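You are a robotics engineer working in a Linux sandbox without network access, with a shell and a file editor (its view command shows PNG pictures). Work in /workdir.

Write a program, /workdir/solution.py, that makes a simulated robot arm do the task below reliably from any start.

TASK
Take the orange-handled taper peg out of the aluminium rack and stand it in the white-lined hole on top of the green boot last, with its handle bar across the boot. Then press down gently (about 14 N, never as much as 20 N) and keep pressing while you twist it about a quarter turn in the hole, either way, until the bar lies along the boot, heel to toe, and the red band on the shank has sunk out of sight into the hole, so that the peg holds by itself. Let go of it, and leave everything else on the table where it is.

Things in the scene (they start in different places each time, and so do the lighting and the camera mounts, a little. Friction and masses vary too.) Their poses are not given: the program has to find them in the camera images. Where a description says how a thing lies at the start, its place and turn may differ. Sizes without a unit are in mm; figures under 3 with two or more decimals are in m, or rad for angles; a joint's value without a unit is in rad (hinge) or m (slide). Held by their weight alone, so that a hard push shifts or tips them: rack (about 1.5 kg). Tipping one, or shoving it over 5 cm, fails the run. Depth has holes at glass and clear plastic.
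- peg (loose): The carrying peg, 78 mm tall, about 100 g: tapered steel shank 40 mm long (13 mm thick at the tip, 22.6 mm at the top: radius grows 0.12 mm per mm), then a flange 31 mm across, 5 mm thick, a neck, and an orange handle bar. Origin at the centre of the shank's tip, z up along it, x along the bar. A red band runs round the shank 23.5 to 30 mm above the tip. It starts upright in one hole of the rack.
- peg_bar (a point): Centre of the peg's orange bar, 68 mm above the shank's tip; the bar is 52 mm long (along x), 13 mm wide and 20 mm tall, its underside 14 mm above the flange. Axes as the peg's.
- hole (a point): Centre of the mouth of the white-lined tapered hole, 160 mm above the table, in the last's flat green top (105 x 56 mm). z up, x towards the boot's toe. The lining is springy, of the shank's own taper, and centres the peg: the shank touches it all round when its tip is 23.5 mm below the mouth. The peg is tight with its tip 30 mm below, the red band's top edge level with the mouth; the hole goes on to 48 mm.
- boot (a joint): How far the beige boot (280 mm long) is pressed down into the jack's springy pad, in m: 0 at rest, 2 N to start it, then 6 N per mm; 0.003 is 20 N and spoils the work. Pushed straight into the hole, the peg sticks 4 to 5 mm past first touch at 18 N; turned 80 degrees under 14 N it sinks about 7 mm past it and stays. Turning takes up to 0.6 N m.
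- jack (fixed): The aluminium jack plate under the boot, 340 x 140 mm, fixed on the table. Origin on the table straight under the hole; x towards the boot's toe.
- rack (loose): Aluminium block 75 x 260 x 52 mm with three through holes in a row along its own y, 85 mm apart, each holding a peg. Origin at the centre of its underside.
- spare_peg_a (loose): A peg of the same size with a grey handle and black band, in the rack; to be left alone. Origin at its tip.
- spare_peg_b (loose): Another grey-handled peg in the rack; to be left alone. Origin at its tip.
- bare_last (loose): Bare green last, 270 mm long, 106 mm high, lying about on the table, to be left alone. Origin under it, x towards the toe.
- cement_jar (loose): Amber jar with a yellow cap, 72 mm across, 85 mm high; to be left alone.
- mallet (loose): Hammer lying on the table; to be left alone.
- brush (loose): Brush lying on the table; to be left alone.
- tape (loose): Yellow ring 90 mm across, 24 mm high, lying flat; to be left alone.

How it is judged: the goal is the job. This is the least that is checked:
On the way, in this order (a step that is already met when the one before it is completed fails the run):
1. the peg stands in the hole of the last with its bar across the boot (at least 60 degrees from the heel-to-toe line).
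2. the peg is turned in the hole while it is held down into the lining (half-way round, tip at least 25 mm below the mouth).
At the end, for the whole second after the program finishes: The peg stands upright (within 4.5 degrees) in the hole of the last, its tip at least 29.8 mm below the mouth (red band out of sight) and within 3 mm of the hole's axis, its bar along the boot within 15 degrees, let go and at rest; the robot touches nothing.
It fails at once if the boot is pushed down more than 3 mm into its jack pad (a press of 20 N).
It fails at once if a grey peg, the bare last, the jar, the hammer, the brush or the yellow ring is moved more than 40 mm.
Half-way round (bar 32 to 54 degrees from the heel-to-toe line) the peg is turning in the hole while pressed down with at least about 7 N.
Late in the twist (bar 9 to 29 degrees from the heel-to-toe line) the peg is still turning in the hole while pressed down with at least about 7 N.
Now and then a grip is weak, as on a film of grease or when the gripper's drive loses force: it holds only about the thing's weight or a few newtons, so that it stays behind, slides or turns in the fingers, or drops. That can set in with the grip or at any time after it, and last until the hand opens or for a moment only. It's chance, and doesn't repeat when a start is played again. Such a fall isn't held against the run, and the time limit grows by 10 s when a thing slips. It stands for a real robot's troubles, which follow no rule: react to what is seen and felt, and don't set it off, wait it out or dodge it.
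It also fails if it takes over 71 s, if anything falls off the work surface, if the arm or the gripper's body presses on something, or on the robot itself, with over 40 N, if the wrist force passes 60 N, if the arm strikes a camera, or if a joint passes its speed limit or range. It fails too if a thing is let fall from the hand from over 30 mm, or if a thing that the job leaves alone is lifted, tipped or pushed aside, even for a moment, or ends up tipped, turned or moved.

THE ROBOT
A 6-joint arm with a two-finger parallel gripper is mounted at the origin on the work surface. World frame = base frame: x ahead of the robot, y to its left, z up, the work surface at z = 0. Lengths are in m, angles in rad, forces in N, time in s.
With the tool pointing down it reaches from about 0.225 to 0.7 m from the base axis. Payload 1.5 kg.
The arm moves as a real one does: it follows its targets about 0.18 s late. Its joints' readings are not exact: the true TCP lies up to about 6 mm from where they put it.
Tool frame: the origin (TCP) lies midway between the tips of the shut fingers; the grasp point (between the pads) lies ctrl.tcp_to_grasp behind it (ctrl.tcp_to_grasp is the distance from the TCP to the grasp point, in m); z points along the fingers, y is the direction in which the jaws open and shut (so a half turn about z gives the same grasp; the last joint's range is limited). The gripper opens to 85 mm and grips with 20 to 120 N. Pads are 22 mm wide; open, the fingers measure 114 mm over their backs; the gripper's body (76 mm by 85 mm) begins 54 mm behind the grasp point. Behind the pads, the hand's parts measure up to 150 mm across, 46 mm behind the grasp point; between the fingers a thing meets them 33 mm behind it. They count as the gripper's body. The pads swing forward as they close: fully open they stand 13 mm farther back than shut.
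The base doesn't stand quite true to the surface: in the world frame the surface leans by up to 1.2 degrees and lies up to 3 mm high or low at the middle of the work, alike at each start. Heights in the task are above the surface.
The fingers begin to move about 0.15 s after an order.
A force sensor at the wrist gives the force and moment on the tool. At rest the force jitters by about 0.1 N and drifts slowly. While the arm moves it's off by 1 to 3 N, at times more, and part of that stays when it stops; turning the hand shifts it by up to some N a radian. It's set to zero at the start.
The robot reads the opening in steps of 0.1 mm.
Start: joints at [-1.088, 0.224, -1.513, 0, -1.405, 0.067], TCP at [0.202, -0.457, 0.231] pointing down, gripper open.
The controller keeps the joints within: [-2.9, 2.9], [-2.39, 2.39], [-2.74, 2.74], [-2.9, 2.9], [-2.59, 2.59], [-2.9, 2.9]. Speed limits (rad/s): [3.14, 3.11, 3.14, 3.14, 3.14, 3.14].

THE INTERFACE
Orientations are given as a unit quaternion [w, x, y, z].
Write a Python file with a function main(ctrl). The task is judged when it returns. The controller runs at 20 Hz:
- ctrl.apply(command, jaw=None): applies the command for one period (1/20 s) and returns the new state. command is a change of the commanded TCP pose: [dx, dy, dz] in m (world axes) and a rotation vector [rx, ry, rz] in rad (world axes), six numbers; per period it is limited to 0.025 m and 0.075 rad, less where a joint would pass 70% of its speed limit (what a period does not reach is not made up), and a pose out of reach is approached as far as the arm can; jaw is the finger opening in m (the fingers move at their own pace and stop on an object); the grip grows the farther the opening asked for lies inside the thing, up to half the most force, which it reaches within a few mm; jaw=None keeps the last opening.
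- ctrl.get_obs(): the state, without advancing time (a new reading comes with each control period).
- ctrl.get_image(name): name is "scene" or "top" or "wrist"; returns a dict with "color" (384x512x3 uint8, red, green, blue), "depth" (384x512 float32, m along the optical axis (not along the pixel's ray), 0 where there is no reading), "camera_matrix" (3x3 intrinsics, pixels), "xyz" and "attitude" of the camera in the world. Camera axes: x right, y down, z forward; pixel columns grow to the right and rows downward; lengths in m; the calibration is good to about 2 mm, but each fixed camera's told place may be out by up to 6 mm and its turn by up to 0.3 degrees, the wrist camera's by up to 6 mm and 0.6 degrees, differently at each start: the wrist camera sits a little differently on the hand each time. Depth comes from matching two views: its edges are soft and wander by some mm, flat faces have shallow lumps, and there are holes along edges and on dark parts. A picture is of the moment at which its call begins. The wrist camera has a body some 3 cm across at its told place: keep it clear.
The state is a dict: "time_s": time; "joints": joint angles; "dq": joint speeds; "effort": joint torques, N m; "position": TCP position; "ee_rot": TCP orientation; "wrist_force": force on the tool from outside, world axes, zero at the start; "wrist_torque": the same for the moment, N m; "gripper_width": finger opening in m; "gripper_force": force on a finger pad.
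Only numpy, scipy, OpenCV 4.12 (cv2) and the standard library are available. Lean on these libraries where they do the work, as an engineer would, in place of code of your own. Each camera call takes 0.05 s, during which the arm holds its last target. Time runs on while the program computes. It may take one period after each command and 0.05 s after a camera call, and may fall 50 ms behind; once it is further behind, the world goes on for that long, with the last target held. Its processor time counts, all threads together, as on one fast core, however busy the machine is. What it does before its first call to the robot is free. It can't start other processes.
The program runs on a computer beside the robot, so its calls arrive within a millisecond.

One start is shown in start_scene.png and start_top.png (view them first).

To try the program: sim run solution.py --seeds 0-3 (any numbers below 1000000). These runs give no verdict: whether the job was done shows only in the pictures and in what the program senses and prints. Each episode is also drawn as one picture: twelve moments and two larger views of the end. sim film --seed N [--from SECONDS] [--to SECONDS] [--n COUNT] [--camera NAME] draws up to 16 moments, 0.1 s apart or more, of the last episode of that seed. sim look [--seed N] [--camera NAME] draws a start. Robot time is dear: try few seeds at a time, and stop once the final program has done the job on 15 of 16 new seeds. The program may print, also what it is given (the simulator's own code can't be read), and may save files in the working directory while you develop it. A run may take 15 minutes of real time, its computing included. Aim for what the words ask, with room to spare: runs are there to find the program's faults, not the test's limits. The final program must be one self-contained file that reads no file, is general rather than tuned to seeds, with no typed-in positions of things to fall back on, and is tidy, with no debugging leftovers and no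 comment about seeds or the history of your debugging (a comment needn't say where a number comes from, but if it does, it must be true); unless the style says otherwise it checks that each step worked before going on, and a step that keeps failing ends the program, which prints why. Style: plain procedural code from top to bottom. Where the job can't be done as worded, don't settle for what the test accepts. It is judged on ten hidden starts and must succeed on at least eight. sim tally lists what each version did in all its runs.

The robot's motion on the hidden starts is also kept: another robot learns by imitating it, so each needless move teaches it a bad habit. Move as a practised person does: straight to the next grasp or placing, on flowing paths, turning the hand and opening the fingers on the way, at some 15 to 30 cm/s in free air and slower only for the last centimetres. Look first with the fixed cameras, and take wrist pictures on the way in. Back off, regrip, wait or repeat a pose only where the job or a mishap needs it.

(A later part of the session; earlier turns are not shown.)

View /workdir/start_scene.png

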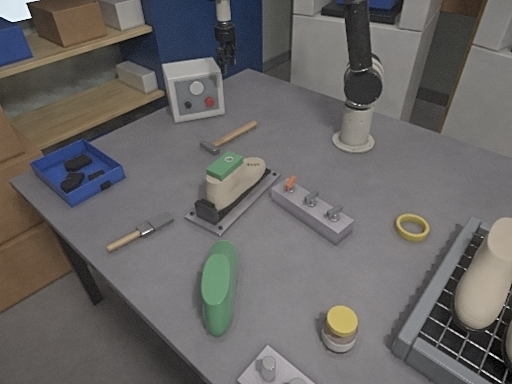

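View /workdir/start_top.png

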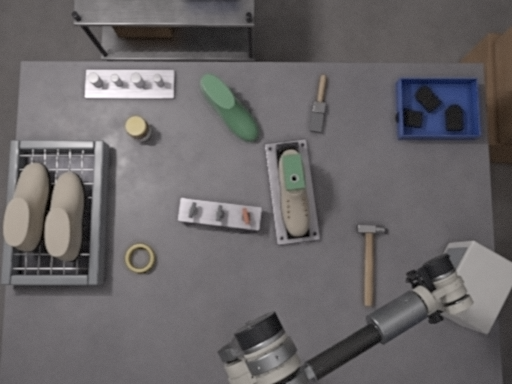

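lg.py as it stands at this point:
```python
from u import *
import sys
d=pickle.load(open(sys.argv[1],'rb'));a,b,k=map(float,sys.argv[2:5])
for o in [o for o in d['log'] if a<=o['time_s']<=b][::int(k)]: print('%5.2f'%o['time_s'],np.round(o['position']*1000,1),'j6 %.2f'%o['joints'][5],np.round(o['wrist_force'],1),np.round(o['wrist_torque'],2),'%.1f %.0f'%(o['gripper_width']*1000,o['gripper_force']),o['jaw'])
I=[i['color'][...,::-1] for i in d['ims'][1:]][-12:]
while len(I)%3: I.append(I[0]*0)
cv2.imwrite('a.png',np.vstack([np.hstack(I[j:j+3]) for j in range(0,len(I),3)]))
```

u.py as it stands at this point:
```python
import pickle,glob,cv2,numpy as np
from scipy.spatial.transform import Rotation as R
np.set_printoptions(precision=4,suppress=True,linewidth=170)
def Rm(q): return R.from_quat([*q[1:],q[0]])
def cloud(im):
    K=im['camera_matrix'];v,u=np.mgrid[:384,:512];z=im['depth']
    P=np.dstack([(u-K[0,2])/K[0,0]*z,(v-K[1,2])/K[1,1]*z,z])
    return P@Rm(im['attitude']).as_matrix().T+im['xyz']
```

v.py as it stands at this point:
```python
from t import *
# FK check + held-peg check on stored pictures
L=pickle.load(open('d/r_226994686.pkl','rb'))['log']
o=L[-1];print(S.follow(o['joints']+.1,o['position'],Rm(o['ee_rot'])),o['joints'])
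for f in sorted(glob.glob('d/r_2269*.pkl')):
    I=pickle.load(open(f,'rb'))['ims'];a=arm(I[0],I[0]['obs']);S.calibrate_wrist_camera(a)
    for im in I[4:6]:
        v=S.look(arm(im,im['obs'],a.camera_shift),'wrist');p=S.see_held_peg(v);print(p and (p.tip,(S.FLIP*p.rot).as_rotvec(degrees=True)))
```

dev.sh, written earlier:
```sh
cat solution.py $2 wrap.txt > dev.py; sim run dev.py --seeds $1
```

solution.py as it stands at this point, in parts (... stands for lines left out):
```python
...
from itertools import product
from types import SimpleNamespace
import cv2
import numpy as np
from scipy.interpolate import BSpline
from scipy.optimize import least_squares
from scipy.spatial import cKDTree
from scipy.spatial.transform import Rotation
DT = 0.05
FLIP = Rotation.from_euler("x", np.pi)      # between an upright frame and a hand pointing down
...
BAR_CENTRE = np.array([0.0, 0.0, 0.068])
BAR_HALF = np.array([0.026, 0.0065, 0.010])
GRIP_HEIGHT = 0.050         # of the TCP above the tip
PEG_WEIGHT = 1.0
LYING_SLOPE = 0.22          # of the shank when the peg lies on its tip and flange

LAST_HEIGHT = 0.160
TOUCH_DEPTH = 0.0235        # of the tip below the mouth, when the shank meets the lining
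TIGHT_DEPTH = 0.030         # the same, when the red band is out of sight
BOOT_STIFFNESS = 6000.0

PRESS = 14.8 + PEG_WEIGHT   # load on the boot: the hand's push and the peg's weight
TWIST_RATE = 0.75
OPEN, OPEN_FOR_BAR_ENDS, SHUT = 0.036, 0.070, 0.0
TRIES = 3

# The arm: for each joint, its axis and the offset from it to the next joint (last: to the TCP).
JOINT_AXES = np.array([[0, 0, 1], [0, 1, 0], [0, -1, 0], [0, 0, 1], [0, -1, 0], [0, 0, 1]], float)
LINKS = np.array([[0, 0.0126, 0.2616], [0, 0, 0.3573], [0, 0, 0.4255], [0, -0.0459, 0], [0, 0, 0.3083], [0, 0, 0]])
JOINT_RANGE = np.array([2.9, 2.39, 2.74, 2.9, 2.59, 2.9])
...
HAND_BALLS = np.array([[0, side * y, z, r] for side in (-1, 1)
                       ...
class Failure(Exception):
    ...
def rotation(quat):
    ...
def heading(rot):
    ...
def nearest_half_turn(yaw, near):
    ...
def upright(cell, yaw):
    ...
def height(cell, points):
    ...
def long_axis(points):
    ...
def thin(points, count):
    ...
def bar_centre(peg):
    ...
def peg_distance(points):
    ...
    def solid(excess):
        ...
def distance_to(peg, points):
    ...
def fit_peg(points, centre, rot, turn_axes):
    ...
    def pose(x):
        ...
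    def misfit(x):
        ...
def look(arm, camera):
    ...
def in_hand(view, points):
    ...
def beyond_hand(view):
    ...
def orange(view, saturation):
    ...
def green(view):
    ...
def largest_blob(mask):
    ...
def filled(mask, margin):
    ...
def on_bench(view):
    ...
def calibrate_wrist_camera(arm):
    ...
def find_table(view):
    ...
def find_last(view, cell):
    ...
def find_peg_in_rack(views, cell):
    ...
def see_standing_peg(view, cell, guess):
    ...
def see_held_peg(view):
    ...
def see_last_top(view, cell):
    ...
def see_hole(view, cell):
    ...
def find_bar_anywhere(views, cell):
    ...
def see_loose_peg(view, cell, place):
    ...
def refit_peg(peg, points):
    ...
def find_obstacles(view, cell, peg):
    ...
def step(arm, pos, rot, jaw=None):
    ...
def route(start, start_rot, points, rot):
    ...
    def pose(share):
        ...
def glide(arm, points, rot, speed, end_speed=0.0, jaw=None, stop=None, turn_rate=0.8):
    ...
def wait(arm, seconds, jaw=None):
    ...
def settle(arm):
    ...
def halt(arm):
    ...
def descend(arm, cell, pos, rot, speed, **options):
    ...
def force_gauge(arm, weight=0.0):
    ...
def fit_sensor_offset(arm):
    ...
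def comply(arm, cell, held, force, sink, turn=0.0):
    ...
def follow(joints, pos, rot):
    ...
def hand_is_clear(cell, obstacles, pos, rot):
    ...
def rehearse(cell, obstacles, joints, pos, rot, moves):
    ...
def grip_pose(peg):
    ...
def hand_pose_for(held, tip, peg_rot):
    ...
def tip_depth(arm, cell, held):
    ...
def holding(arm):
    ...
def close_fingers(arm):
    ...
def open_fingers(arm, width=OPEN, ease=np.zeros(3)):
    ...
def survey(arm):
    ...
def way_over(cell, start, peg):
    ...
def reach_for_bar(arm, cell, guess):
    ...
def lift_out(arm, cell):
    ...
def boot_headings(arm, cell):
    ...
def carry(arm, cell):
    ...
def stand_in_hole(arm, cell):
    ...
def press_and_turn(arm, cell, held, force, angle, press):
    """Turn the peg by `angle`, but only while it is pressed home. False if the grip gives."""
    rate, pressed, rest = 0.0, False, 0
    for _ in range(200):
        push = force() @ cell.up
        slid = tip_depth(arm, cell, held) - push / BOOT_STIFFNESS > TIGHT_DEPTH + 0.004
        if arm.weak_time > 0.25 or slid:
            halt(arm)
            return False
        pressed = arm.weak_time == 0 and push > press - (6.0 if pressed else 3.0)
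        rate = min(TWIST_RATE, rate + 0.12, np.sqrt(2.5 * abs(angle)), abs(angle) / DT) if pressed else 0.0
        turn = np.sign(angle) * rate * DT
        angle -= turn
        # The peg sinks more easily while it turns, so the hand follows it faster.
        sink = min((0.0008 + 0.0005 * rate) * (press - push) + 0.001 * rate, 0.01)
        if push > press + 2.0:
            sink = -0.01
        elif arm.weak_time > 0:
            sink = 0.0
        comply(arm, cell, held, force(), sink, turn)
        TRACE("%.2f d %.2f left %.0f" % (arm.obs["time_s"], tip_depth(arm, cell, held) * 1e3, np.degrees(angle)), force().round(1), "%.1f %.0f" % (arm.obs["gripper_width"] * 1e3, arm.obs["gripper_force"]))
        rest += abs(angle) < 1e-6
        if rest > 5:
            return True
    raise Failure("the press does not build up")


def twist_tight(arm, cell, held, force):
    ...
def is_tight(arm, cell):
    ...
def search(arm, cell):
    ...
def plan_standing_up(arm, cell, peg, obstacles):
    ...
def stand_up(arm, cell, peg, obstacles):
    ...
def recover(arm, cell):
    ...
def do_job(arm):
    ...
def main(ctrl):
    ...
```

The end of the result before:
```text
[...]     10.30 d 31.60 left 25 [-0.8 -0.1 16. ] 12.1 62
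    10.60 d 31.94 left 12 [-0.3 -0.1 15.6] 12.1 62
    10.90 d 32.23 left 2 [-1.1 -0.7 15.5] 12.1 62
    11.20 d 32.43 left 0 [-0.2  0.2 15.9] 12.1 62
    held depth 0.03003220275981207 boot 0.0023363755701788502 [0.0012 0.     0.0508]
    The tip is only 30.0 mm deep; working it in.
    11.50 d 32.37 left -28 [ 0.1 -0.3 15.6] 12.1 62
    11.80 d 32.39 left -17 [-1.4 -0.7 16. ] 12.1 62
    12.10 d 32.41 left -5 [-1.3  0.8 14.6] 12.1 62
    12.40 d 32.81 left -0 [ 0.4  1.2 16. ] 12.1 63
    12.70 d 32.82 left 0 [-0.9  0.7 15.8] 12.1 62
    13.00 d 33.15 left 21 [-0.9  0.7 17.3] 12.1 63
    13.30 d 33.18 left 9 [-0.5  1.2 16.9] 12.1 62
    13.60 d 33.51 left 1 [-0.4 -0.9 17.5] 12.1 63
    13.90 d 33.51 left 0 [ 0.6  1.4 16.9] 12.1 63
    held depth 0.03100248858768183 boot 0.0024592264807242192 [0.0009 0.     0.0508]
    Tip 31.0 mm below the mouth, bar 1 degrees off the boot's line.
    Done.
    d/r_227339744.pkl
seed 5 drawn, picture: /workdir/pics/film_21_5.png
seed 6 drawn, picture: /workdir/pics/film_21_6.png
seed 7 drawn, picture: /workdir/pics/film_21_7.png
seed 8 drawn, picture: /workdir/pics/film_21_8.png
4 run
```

```bash
cd /workdir; sed -i 's/^PRESS=13.0/PRESS=8.0/; s/^TIGHT_DEPTH=0.026/TIGHT_DEPTH=0.0255/' side.txt; sed -i 's/\[-0.0,0.02,-0.06\]/[-0.0,0.02,-0.035]/' side.txt; bash dev.sh 1 side.txt | tail -7; python3 lg.py d/r_227333296.pkl 7.4 9.4 1;  python3 lg.py d/r_227348212.pkl 7.6 11 1; python3 lg.py d/r_227348271.pkl 4.3 8 2
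cat > v.py <<'E'
from u import *
v,c=pickle.load(open('d/side.pkl','rb'));e=v['eye']-c['mouth'];print(e)
im=cv2.cvtColor(v['hsv'],cv2.COLOR_HSV2BGR)
d=v['points']-c['mouth'];m=np.linalg.norm(d,axis=2)<.015;y,x=[int(a.mean()) for a in np.nonzero(m)]
cv2.imwrite('a.png',cv2.resize(im[y-45:y+45,x-45:x+45],None,fx=8,fy=8,interpolation=cv2.INTER_CUBIC))
for r in range(y-16,y+14): print(r,im[r,x-3:x+4].mean(0)[::-1].round(), (np.median(d[r,x-3:x+4],0)@c['up']*1000).round(1))
print((np.linalg.norm(e)-.01)/374)
E
python3 v.py
```

View /workdir/a.png

```text
        glide(arm,[c.mouth+c.up*0.09+r.apply([-0.03,0.02,-0.03]),c.mouth+c.up*0.02+r.apply([-0.0,0.02,-0.035])],r,0.1,jaw=0.085);settle(arm,0)
                                                                                                                                 ~~~~~~^^^^^^^
    TypeError: settle() takes 1 positional argument but 2 were given
    
    d/r_227412987.pkl
seed 1 drawn, picture: /workdir/pics/film_22_1.png
1 run
 7.40 [ 606.8 -257.7  250.1] j6 -1.69 [ 0.3 -6.1 -1. ] [-0.32 -0.02  0.22] 11.8 64 None
 7.45 [ 607.  -257.7  246.9] j6 -1.68 [-0.1 -5.6 -1. ] [-0.32  0.02  0.19] 11.8 64 None
 7.50 [ 607.3 -257.6  243.8] j6 -1.68 [ 0.8 -5.3 -1. ] [-0.31 -0.01  0.18] 11.8 64 None
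 7.55 [ 607.7 -257.2  240.7] j6 -1.68 [-0.4 -5.3 -0.9] [-0.31  0.    0.19] 11.8 64 None
 7.60 [ 608.1 -256.6  237.7] j6 -1.68 [ 0.  -5.4 -1.3] [-0.31  0.02  0.21] 11.8 64 None
 7.65 [ 608.4 -256.   234.6] j6 -1.67 [ 0.2 -5.3 -1.2] [-0.31 -0.01  0.2 ] 11.8 64 None
 7.70 [ 608.7 -255.6  231.6] j6 -1.67 [ 0.1 -5.6 -1.1] [-0.32  0.01  0.2 ] 11.8 64 None
 7.75 [ 608.9 -255.2  228.6] j6 -1.67 [ 0.  -5.  -1.2] [-0.31  0.02  0.2 ] 11.8 64 None
 7.80 [ 609.1 -254.9  225.7] j6 -1.67 [ 0.  -5.1 -0.8] [-0.3   0.02  0.18] 11.8 64 None
 7.85 [ 609.1 -254.7  223.1] j6 -1.67 [ 0.1 -5.5 -1.5] [-0.29 -0.02  0.21] 11.8 64 None
 7.90 [ 609.  -254.9  220.8] j6 -1.67 [ 0.3 -5.  -1.1] [-0.33  0.02  0.18] 11.8 64 None
 7.95 [ 609.  -254.9  219. ] j6 -1.67 [ 0.1 -5.  -1.3] [-0.28  0.02  0.18] 11.8 64 None
 8.00 [ 609.1 -255.   217.6] j6 -1.67 [ 0.4 -5.  -1.4] [-0.3  -0.02  0.19] 11.8 64 None
 8.05 [ 609.2 -255.1  216.3] j6 -1.67 [ 0.5 -5.  -1.1] [-0.31 -0.01  0.19] 11.8 64 None
 8.10 [ 609.3 -255.2  215.1] j6 -1.67 [ 0.1 -4.9 -0.9] [-0.29  0.03  0.2 ] 11.8 64 None
 8.15 [ 609.3 -255.2  213.9] j6 -1.67 [ 0.1 -5.2 -0.9] [-0.3   0.01  0.19] 11.8 64 None
 8.20 [ 609.3 -255.2  212.6] j6 -1.67 [-0.1 -5.1 -1. ] [-0.33  0.02  0.18] 11.8 64 None
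 8.25 [ 609.3 -255.3  211.3] j6 -1.67 [ 0.2 -4.8 -1. ] [-0.29 -0.02  0.2 ] 11.8 64 None
 8.30 [ 609.3 -255.3  210.1] j6 -1.67 [ 0.2 -5.  -0.9] [-0.31  0.    0.19] 11.8 64 None
 8.35 [ 609.3 -255.3  208.8] j6 -1.67 [ 0.3 -5.1 -0.9] [-0.31  0.01  0.2 ] 11.8 64 None
 8.40 [ 609.3 -255.3  207.6] j6 -1.67 [ 0.3 -5.1 -1.3] [-0.3  -0.02  0.21] 11.8 64 None
 8.45 [ 609.3 -255.3  206.3] j6 -1.67 [ 0.3 -5.  -1.1] [-0.28 -0.01  0.18] 11.8 64 None
 8.50 [ 609.3 -255.4  205. ] j6 -1.67 [ 0.2 -5.  -0.9] [-0.31 -0.01  0.19] 11.8 64 None
 8.55 [ 609.3 -255.4  203.8] j6 -1.67 [ 0.4 -4.8 -1. ] [-0.3  -0.01  0.18] 11.8 64 None
 8.60 [ 609.4 -255.4  202.5] j6 -1.67 [ 0.2 -4.7 -0.8] [-0.29  0.    0.2 ] 11.8 64 None
 8.65 [ 609.4 -255.4  201.3] j6 -1.67 [ 0.4 -5.  -1. ] [-0.3  -0.    0.21] 11.8 64 None
 8.70 [ 609.4 -255.4  200. ] j6 -1.67 [ 0.4 -5.3 -0.8] [-0.3   0.05  0.2 ] 11.8 64 None
 8.75 [ 609.3 -255.3  198.8] j6 -1.67 [ 0.  -4.6 -0.5] [-0.16  0.08  0.2 ] 11.8 65 None
 8.80 [ 609.3 -255.3  197.6] j6 -1.67 [-0.4 -3.7  0.1] [-0.02  0.15  0.2 ] 11.8 65 None
 8.85 [ 609.3 -255.3  196.5] j6 -1.67 [-0.8 -3.3  2.7] [0.13 0.19 0.19] 11.8 65 None
 8.90 [ 609.3 -255.3  195.6] j6 -1.67 [-1.2 -2.9  4.5] [0.19 0.29 0.19] 11.8 65 None
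 8.95 [ 609.3 -255.3  195. ] j6 -1.67 [-2.  -2.4  6.4] [0.26 0.41 0.2 ] 11.8 66 None
 9.00 [ 609.3 -255.3  194.5] j6 -1.67 [-2.3 -2.4  7.7] [0.3  0.48 0.19] 11.8 66 None
 9.05 [ 609.3 -255.3  194.1] j6 -1.67 [-2.6 -2.1  9. ] [0.33 0.55 0.2 ] 11.8 66 None
 9.10 [ 609.4 -255.3  193.7] j6 -1.67 [-2.9 -2.  10.1] [0.37 0.57 0.18] 11.8 66 None
 9.15 [ 609.4 -255.3  193.4] j6 -1.67 [-2.7 -1.9 11.2] [0.37 0.61 0.17] 11.8 66 None
 9.20 [ 609.4 -255.3  193.1] j6 -1.67 [-2.9 -2.6 11.8] [0.23 0.65 0.2 ] 11.8 66 None
 9.25 [ 609.4 -255.2  192.9] j6 -1.67 [-3.  -2.6 12.7] [0.2  0.67 0.18] 11.8 67 None
 9.30 [ 609.4 -255.2  192.6] j6 -1.67 [-3.  -2.8 13.4] [0.2  0.67 0.21] 11.8 67 None
 9.35 [ 609.4 -255.2  192.4] j6 -1.66 [-2.7 -2.7 14.2] [0.16 0.67 0.21] 11.8 67 None
 9.40 [ 609.4 -255.2  192.2] j6 -1.66 [-2.8 -2.7 14.2] [0.16 0.66 0.23] 11.8 67 None
 7.60 [ 470.6 -277.9  282.9] j6 -1.67 [-4.2 -0.  -0.3] [-0.02  0.11  0.06] 10.7 61 None
 7.65 [ 470.8 -278.   284.7] j6 -1.67 [-4.  -0.2 -0.8] [-0.01  0.09  0.07] 10.7 61 None
 7.75 [ 470.5 -277.9  286. ] j6 -1.67 [-4.3 -0.2 -0.9] [0.   0.13 0.07] 10.7 61 None
 7.80 [ 470.4 -277.8  286. ] j6 -1.67 [-4.3 -0.3 -0.8] [-0.    0.12  0.05] 10.7 61 None
 7.85 [ 470.4 -277.8  286. ] j6 -1.67 [-4.4 -0.2 -0.9] [-0.    0.13  0.05] 10.7 61 None
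 7.90 [ 470.4 -277.8  286. ] j6 -1.67 [-4.2 -0.4 -0.6] [-0.02  0.08  0.06] 10.7 61 None
 7.95 [ 470.5 -277.9  284.9] j6 -1.67 [-4.6 -0.3 -0.1] [0.   0.1  0.05] 10.7 61 None
 8.00 [ 470.7 -278.   282. ] j6 -1.67 [-4.3 -0.8 -0.1] [-0.03  0.09  0.06] 10.7 61 None
 8.05 [ 470.3 -277.8  278.1] j6 -1.67 [-4.5 -0.4 -0.6] [-0.02  0.1   0.04] 10.7 61 None
 8.10 [ 469.5 -277.8  274. ] j6 -1.67 [-4.7  0.2 -0.9] [0.02 0.1  0.08] 10.7 61 None
 8.15 [ 468.6 -278.6  270.3] j6 -1.67 [-4.9 -0.3 -1. ] [-0.01  0.13  0.06] 10.7 61 None
 8.20 [ 467.9 -279.3  266.8] j6 -1.67 [-4.6 -0.6 -1.3] [-0.03  0.12  0.07] 10.7 61 None
 8.25 [ 467.6 -279.6  263.6] j6 -1.67 [-4.6 -0.9 -1. ] [0.01 0.12 0.05] 10.7 61 None
 8.30 [ 467.6 -279.5  260.5] j6 -1.67 [-4.4 -0.8 -1. ] [-0.02  0.09  0.05] 10.7 61 None
 8.35 [ 467.7 -279.2  257.8] j6 -1.66 [-3.7 -0.6 -1.4] [0.02 0.12 0.06] 10.7 61 None
 8.40 [ 467.9 -279.   255.3] j6 -1.66 [-4.7 -0.3 -1. ] [0.01 0.11 0.05] 10.7 61 None
 8.45 [ 468.1 -278.8  252.7] j6 -1.66 [-4.3 -0.2 -0.9] [-0.    0.09  0.06] 10.7 61 None
 8.50 [ 468.3 -278.6  250. ] j6 -1.66 [-4.5 -0.4 -0.9] [0.03 0.08 0.06] 10.7 61 None
 8.55 [ 468.4 -278.4  247.4] j6 -1.66 [-4.4 -0.3 -0.6] [0.01 0.11 0.06] 10.7 61 None
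 8.60 [ 468.5 -278.3  245. ] j6 -1.66 [-4.4 -0.4 -0.6] [0.02 0.1  0.07] 10.7 61 None
 8.65 [ 468.5 -278.2  243.1] j6 -1.66 [-4.3 -0.3 -1. ] [0.04 0.09 0.06] 10.7 61 None
 8.70 [ 468.6 -278.2  241.6] j6 -1.66 [-4.4 -0.5 -1.1] [0.03 0.1  0.07] 10.7 61 None
 8.75 [ 468.7 -278.3  240.4] j6 -1.66 [-4.4 -0.5 -0.9] [0.03 0.1  0.06] 10.7 61 None
 8.80 [ 468.8 -278.3  239.3] j6 -1.66 [-4.5 -0.4 -0.9] [0.03 0.1  0.06] 10.7 61 None
 8.85 [ 468.8 -278.4  238.3] j6 -1.66 [-4.3 -0.2 -1. ] [0.03 0.1  0.06] 10.7 61 None
 8.90 [ 468.9 -278.4  237.3] j6 -1.66 [-4.4 -0.5 -1. ] [0.03 0.1  0.07] 10.7 61 None
 8.95 [ 468.9 -278.4  236.2] j6 -1.66 [-4.4 -0.4 -0.4] [0.02 0.11 0.04] 10.7 61 None
 9.00 [ 468.9 -278.5  234.8] j6 -1.66 [-4.3  0.  -0.8] [0.03 0.11 0.04] 10.7 61 None
 9.05 [ 468.9 -278.5  233.1] j6 -1.66 [-4.3 -0.1 -1. ] [0.03 0.11 0.05] 10.7 61 None
 9.10 [ 468.9 -278.4  231.3] j6 -1.66 [-4.2 -0.3 -1.4] [0.03 0.11 0.05] 10.7 61 None
 9.15 [ 468.9 -278.4  229.6] j6 -1.65 [-4.1 -0.4 -1. ] [0.02 0.1  0.06] 10.7 61 None
 9.20 [ 468.9 -278.4  228.1] j6 -1.65 [-4.3 -0.3 -1. ] [0.03 0.1  0.05] 10.7 61 None
 9.25 [ 468.9 -278.4  226.6] j6 -1.65 [-4.5 -0.4 -1.2] [0.04 0.12 0.07] 10.7 61 None
 9.30 [ 468.9 -278.5  225.2] j6 -1.65 [-4.6 -0.5 -0.8] [0.02 0.11 0.07] 10.7 61 None
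 9.35 [ 468.9 -278.5  223.9] j6 -1.65 [-4.5 -0.5 -1. ] [0.02 0.11 0.07] 10.7 61 None
 9.40 [ 468.9 -278.5  222.6] j6 -1.65 [-4.6 -0.4 -0.9] [0.02 0.11 0.06] 10.7 61 None
 9.45 [ 469.  -278.5  221.3] j6 -1.65 [-4.9 -0.4 -0.7] [0.02 0.1  0.06] 10.7 61 None
 9.50 [ 469.  -278.5  220. ] j6 -1.65 [-4.7 -0.5 -0.5] [0.03 0.1  0.05] 10.7 61 None
 9.55 [ 469.  -278.5  218.7] j6 -1.65 [-4.4  0.  -0.6] [0.05 0.1  0.06] 10.7 61 0.036
 9.60 [ 469.  -278.5  217.5] j6 -1.65 [-4.6  0.3 -0.6] [0.06 0.12 0.04] 10.7 61 0.036
 9.65 [ 468.9 -278.4  216.6] j6 -1.65 [-4.6 -0.2 -0.6] [0.05 0.14 0.04] 10.7 61 0.036
 9.70 [ 468.9 -278.5  216.2] j6 -1.65 [-4.4 -0.4  0.4] [0.02 0.11 0.06] 16.6 0 0.036
 9.75 [ 469.  -278.5  216.1] j6 -1.65 [-4.5 -0.4  0.3] [0.02 0.11 0.06] 24.0 0 0.036
 9.80 [ 469.1 -278.5  216. ] j6 -1.65 [-4.5 -0.6  0.3] [0.01 0.11 0.05] 31.5 0 0.036
 9.90 [ 469.1 -278.6  216. ] j6 -1.65 [-4.4 -0.6  0.2] [0.02 0.09 0.04] 36.0 0 None
 9.95 [ 469.1 -278.6  215.9] j6 -1.65 [-4.5 -0.5  0.5] [0.02 0.1  0.05] 36.0 0 None
10.00 [ 469.3 -278.6  215.3] j6 -1.65 [-4.4 -0.2  0.7] [0.03 0.1  0.06] 36.0 0 None
10.05 [ 469.5 -278.7  213.7] j6 -1.65 [-4.3 -0.3  0.5] [0.02 0.1  0.05] 36.0 0 None
10.10 [ 469.6 -278.7  210.8] j6 -1.66 [-4.9 -0.7  0.4] [-0.02  0.12  0.05] 36.0 0 None
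10.15 [ 470.1 -277.6  206.8] j6 -1.66 [-4.5 -0.5 -0.1] [0.03 0.1  0.05] 36.0 0 None
10.20 [ 470.4 -276.8  202.2] j6 -1.67 [-4.6 -0.4 -0.6] [0.02 0.09 0.06] 36.0 0 None
10.25 [ 470.2 -276.7  197.8] j6 -1.68 [-4.4 -0.1 -0.4] [0.01 0.09 0.05] 36.0 0 None
10.30 [ 469.9 -276.9  194.1] j6 -1.68 [-4.5 -0.2 -0.3] [-0.01  0.11  0.06] 36.0 0 None
10.35 [ 469.6 -277.2  191.5] j6 -1.68 [-4.7 -0.5 -0.9] [-0.01  0.11  0.04] 36.0 0 None
10.40 [ 469.5 -277.5  190.1] j6 -1.69 [-4.8 -0.9  0. ] [0.01 0.11 0.05] 36.0 0 None
10.45 [ 469.5 -277.7  189.6] j6 -1.69 [-4.4 -0.3  0. ] [0.01 0.1  0.04] 36.0 0 0.0
10.50 [ 469.6 -278.   189.4] j6 -1.69 [-4.5 -0.3  0.2] [0.   0.11 0.07] 36.0 0 0.0
10.55 [ 469.7 -278.1  189.4] j6 -1.69 [-4.5 -0.4  0.2] [0.   0.12 0.06] 36.0 0 0.0
10.60 [ 469.7 -278.2  189.3] j6 -1.69 [-4.5 -0.3 -0.1] [0.   0.09 0.07] 30.0 0 0.0
10.65 [ 469.6 -278.2  189.2] j6 -1.69 [-4.5 -0.2  0.1] [-0.01  0.11  0.06] 22.8 0 0.0
10.70 [ 469.6 -278.2  189.2] j6 -1.69 [-4.4 -0.3 -0. ] [-0.    0.12  0.06] 15.2 0 0.0
10.75 [ 469.4 -278.2  189.1] j6 -1.69 [-6.5  1.1  0.7] [0.31 0.51 0.07] 12.1 61 0.0
10.80 [ 469.4 -278.2  189. ] j6 -1.69 [-5.9  0.9  1.1] [0.27 0.37 0.07] 12.1 61 None
10.85 [ 469.4 -278.2  189. ] j6 -1.69 [-5.8  1.   1.3] [0.27 0.4  0.06] 12.1 61 None
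10.90 [ 469.4 -278.2  189. ] j6 -1.69 [-5.8  1.   1.4] [0.29 0.41 0.07] 12.1 61 None
10.95 [ 469.4 -278.2  188.9] j6 -1.69 [-5.4  0.8  2.4] [0.27 0.33 0.06] 12.1 61 None
11.00 [ 469.4 -278.2  188.6] j6 -1.69 [-5.6  1.2  3.6] [0.28 0.37 0.06] 12.1 61 None
 4.30 [466.6 373.9  66.8] j6 0.89 [-4.2 -0.2 -0.2] [-0.01  0.14 -0.08] 36.0 0 None
 4.40 [466.3 373.6  63.2] j6 0.89 [-3.9 -0.2 -0.4] [ 0.02  0.13 -0.09] 36.0 0 None
 4.50 [466.5 373.8  62.6] j6 0.89 [-3.9 -0.7 -0.2] [ 0.02  0.12 -0.08] 36.0 0 0.0
 4.60 [466.5 373.8  62.4] j6 0.89 [-4.  -0.8 -0.1] [-0.    0.12 -0.1 ] 30.0 0 0.0
 4.70 [466.4 373.7  62.3] j6 0.89 [-4.1 -0.6 -0.1] [-0.02  0.11 -0.1 ] 15.2 0 0.0
 4.80 [466.5 373.7  62.4] j6 0.89 [-5.  -0.2  7.5] [ 0.16  0.3  -0.07] 12.1 61 None
 4.90 [466.5 373.7  62.4] j6 0.89 [-5.  -0.2  7.4] [ 0.15  0.29 -0.07] 12.1 61 None
 5.00 [465.8 373.   62.6] j6 0.89 [-3.5 -0.1 -2. ] [ 0.02  0.09 -0.11] 12.7 18 None
 5.10 [463.5 371.2  71. ] j6 0.89 [-3.3  0.5 -1.8] [ 0.37  0.06 -0.09] 13.9 2 None
 5.20 [464.9 372.4  88.7] j6 0.89 [-4.3 -0.8  1.9] [-0.04  0.11 -0.1 ] 13.0 1 None
 5.30 [465.9 373.3  92.7] j6 0.89 [-4.  -0.1 -0.2] [ 0.04  0.11 -0.07] 12.6 3 None
 5.40 [466.1 373.5  91.3] j6 0.89 [-4.1 -0.7  0.5] [-0.03  0.16 -0.09] 12.6 5 None
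 5.50 [466.1 373.6  87.5] j6 0.89 [-3.8 -0.3  1. ] [ 0.05  0.13 -0.09] 12.9 2 None
 5.60 [465.9 373.4  81.9] j6 0.89 [-3.9 -0.3  0.5] [ 0.06  0.13 -0.09] 13.0 2 None
 5.70 [465.7 373.3  76.5] j6 0.89 [-4.1  0.1  0.4] [ 0.06  0.11 -0.08] 13.0 2 None
 5.80 [465.7 373.3  71.9] j6 0.89 [-4.6 -0.7  0.3] [-0.05  0.13 -0.1 ] 13.3 3 None
 5.90 [465.8 373.4  67.8] j6 0.89 [-3.8 -0.5 -0. ] [-0.02  0.11 -0.09] 13.6 2 0.036
 6.00 [465.8 373.4  65.5] j6 0.89 [-4.  -0.2 -0.3] [ 0.01  0.13 -0.11] 19.6 0 0.036
 6.10 [466.  373.6  65.1] j6 0.89 [-4.1 -0.2  0.1] [ 0.02  0.12 -0.1 ] 34.4 0 0.036
 6.25 [466.2 373.8  65.1] j6 0.89 [-3.9 -0.1  0.3] [ 0.01  0.11 -0.1 ] 36.0 0 None
 6.35 [466.1 373.7  63.7] j6 0.89 [-4.  -0.1  0.1] [ 0.    0.1  -0.09] 36.0 0 None
 6.45 [465.7 373.3  61.9] j6 0.88 [-4.3 -0.7 -0.2] [-0.01  0.13 -0.1 ] 36.0 0 0.0
 6.55 [465.7 373.3  61.5] j6 0.88 [-4.3 -0.7 -0.1] [ 0.    0.13 -0.08] 30.0 0 0.0
 6.65 [465.7 373.4  61.5] j6 0.88 [-4.2 -0.6 -0.3] [-0.    0.13 -0.11] 15.2 0 0.0
 6.75 [465.9 373.5  61.6] j6 0.88 [-4.2 -1.   7.8] [-0.03  0.14 -0.11] 12.1 61 None
 6.85 [465.9 373.5  61.6] j6 0.88 [-4.2 -1.1  7.7] [-0.05  0.13 -0.1 ] 12.1 61 None
 6.95 [465.2 372.9  61.9] j6 0.88 [-3.7  0.1 -1.7] [ 0.04  0.1  -0.09] 12.1 60 None
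 7.05 [462.9 370.7  70.2] j6 0.88 [-4.3  0.2 -1.8] [ 0.09  0.05 -0.09] 12.1 60 None
 7.15 [464.1 371.6  88.9] j6 0.88 [-3.9 -0.7 -0.2] [ 0.01  0.12 -0.08] 12.1 60 None
 7.25 [464.8 372.2 106.7] j6 0.88 [-4.  -0.3 -1.9] [ 0.01  0.12 -0.09] 12.1 60 None
 7.35 [464.2 371.1 128.3] j6 0.88 [-4.3 -0.  -0.9] [ 0.04  0.11 -0.09] 12.1 60 None
 7.45 [464.4 366.3 154.9] j6 0.89 [-4.1  0.6 -0.4] [ 0.09  0.11 -0.08] 12.1 60 None
 7.55 [464.6 353.8 180.8] j6 0.91 [-4.8 -0.4 -2. ] [ 0.02  0.14 -0.09] 12.1 60 None
 7.65 [466.4 335.4 204.7] j6 0.93 [-3.2  0.8 -0.5] [ 0.09  0.08 -0.07] 12.1 60 None
 7.75 [465.7 310.2 220.6] j6 0.95 [-3.1 -0.1 -0.4] [ 0.02  0.1  -0.07] 12.1 60 None
 7.85 [464.8 282.6 232.2] j6 0.98 [-3.3  0.1  0. ] [ 0.04  0.11 -0.08] 12.1 60 None
 7.95 [464.  254.  241.5] j6 1.01 [-2.9 -0.1 -0.7] [ 0.04  0.1  -0.04] 12.1 60 None
[0.0731 0.196  0.0678]
176 [101. 138. 113.] 0.8
177 [102. 139. 114.] 1.0
178 [ 99. 135. 110.] 1.1
179 [ 96. 131. 108.] 0.8
180 [ 95. 128. 106.] 0.7
181 [ 93. 124. 103.] 0.8
182 [ 94. 121. 103.] 1.0
183 [ 93. 115. 100.] 0.6
184 [ 93. 109.  97.] 0.6
185 [109. 120. 112.] 1.0
186 [132. 138. 134.] 1.3
187 [121. 126. 123.] 1.6
188 [85. 91. 88.] 2.1
189 [57. 66. 62.] 2.7
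190 [57. 67. 62.] 3.3
191 [59. 71. 65.] 4.0
192 [55. 69. 62.] 4.2
193 [51. 66. 58.] 5.2
194 [49. 65. 55.] 5.8
195 [43. 60. 50.] 6.4
196 [36. 53. 42.] 7.2
197 [35. 53. 42.] 7.5
198 [39. 57. 46.] 8.2
199 [43. 61. 50.] 8.9
200 [51. 69. 59.] 9.4
201 [58. 74. 66.] 9.9
202 [75. 87. 82.] 10.9
203 [86. 97. 93.] 11.6
204 [ 94. 101. 102.] 12.6
205 [ 95. 100. 103.] 13.2
0.000561346000923868
```

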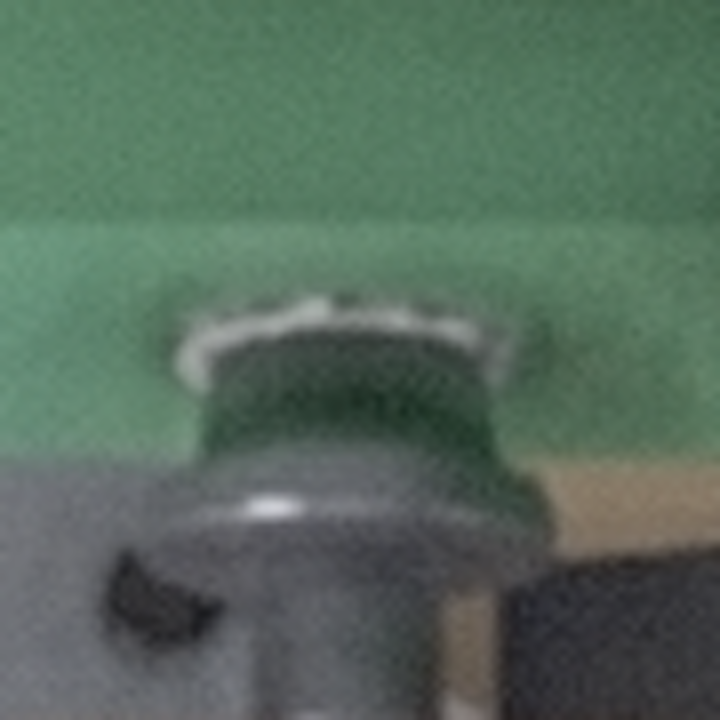

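```bash
cd /workdir; sed -i 's/settle(arm,0)/wait(arm,.6)/' side.txt; bash dev.sh 1 side.txt | tail -7; python3 v.py
```

View /workdir/a.png

```text
    12.65 d 29.08 left 0 [-0.8  0.4  8.2] 12.1 61
    held depth 0.028194185679514344 boot 0.0009335997121908968 [0.0008 0.     0.0513]
    Tip 28.2 mm below the mouth, bar 0 degrees off the boot's line.
    Done.
    d/r_227469855.pkl
seed 1 drawn, picture: /workdir/pics/film_23_1.png
1 run
[-0.0286  0.1862  0.0536]
190 [ 85. 116.  95.] 0.5
191 [ 83. 113.  92.] 0.7
192 [ 80. 110.  89.] 0.7
193 [ 78. 106.  87.] 0.6
194 [ 77. 103.  85.] 0.7
195 [76. 99. 82.] 0.7
196 [70. 89. 75.] 0.6
197 [60. 75. 63.] 0.7
198 [61. 69. 61.] 1.2
199 [77. 79. 73.] 1.7
200 [76. 73. 68.] 1.8
201 [60. 54. 50.] 2.2
202 [53. 48. 44.] 2.7
203 [60. 58. 54.] 3.2
204 [58. 62. 57.] 3.9
205 [56. 64. 58.] 4.3
206 [53. 64. 57.] 4.9
207 [52. 64. 57.] 5.2
208 [49. 62. 55.] 6.1
209 [47. 61. 53.] 6.4
210 [46. 61. 53.] 7.0
211 [48. 63. 54.] 7.5
212 [44. 60. 51.] 8.1
213 [46. 61. 53.] 8.7
214 [53. 67. 59.] 9.0
215 [55. 69. 62.] 9.6
216 [60. 73. 66.] 10.3
217 [61. 73. 67.] 10.6
218 [61. 73. 68.] 11.1
219 [71. 81. 77.] 11.7
0.0004969259412501333
```

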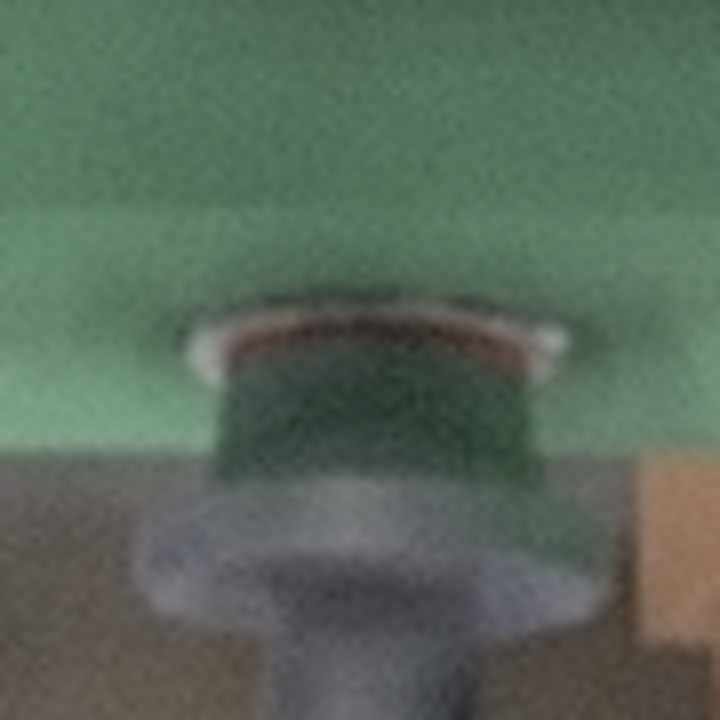

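```bash
cd /workdir; sed -i 's/^PRESS = 14.8 + PEG_WEIGHT /PRESS = 15.0 + PEG_WEIGHT /; s/^TWIST_RATE = 0.75/TWIST_RATE = 0.68/; s/(6.0 if pressed else 3.0)/(6.0 if pressed else 2.2)/; s/+ 0.001 \* rate, 0.01)/+ 0.0012 * rate, 0.01)/' solution.py
cat > drop.txt <<'E'
_carry=carry;_step=step;_c=[None,0]
def carry(arm,cell):
    if _c[0] is None: _c[0]=int(abs(cell.mouth[0])*1e5)%28+2;print('drop at',_c[0])
    return _carry(arm,cell)
def step(arm,pos,rot,jaw=None):
    if _c[0] is not None:
        _c[1]+=1;k=_c[1]-_c[0]
        if 0<=k<3: jaw=.02
        if k==3: jaw=0.0
    _step(arm,pos,rot,jaw)
_p=plan_standing_up
def plan_standing_up(arm,cell,peg,ob):
    import time;t=time.process_time();print(arm.obs['time_s'],'lying',peg.tip,peg.rot.as_matrix().T.ravel(),peg.share)
    try: r=_p(arm,cell,peg,ob)
    finally: print('plan',time.process_time()-t)
    print([(p[-1],q.apply([0,0,1])) for p,q in r[0]]);return r
E
sed -i 's/^VERB=6/VERB=16/' wrap.txt; bash dev.sh 10-12 drop.txt
```

```text
seed 10: ran (9.58 s, 0.13 s of it while the program computed)
  peaks (forces smoothed over 0.04 s; joint_speed as a share of its limit): {'wrist_N': 6.17, 'joint_speed': 0.4}
  printed:
    drop at 14
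    The peg is lost; looking for it.
    8.1 lying [ 0.5264 -0.0839  0.025 ] [-0.8956 -0.4443 -0.0205 -0.112   0.1807  0.9771 -0.4304  0.8775 -0.2116] 0.8969210174029452
    plan 0.003999274999999969
    Stopped: the fallen peg lies where the hand cannot get at it.
    d/r_227513846.pkl
seed 11: ran (10.35 s, 0.1 s of it while the program computed)
  peaks (forces smoothed over 0.04 s; joint_speed as a share of its limit): {'wrist_N': 6.39, 'joint_speed': 0.39}
  printed:
    drop at 19
    The peg is lost; looking for it.
    8.9 lying [ 0.329  -0.155  -0.0007] [-0.8188  0.5733 -0.0307 -0.1073 -0.1003  0.9892  0.564   0.8132  0.1436] 0.7306930693069307
    plan 0.008008508999999941
    Stopped: the fallen peg lies where the hand cannot get at it.
    d/r_227518157.pkl
seed 12: ran (12.78 s, 0.23 s of it while the program computed)
  peaks (forces smoothed over 0.04 s; joint_speed as a share of its limit): {'wrist_N': 5.75, 'joint_speed': 0.48}
  printed:
    drop at 20
    The peg is lost; looking for it.
    Stopped: the fallen peg is not to be found.
    d/r_227523672.pkl
seed 10 drawn, picture: /workdir/pics/film_26_10.png
seed 11 drawn, picture: /workdir/pics/film_26_11.png
seed 12 drawn, picture: /workdir/pics/film_26_12.png
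3 run
```

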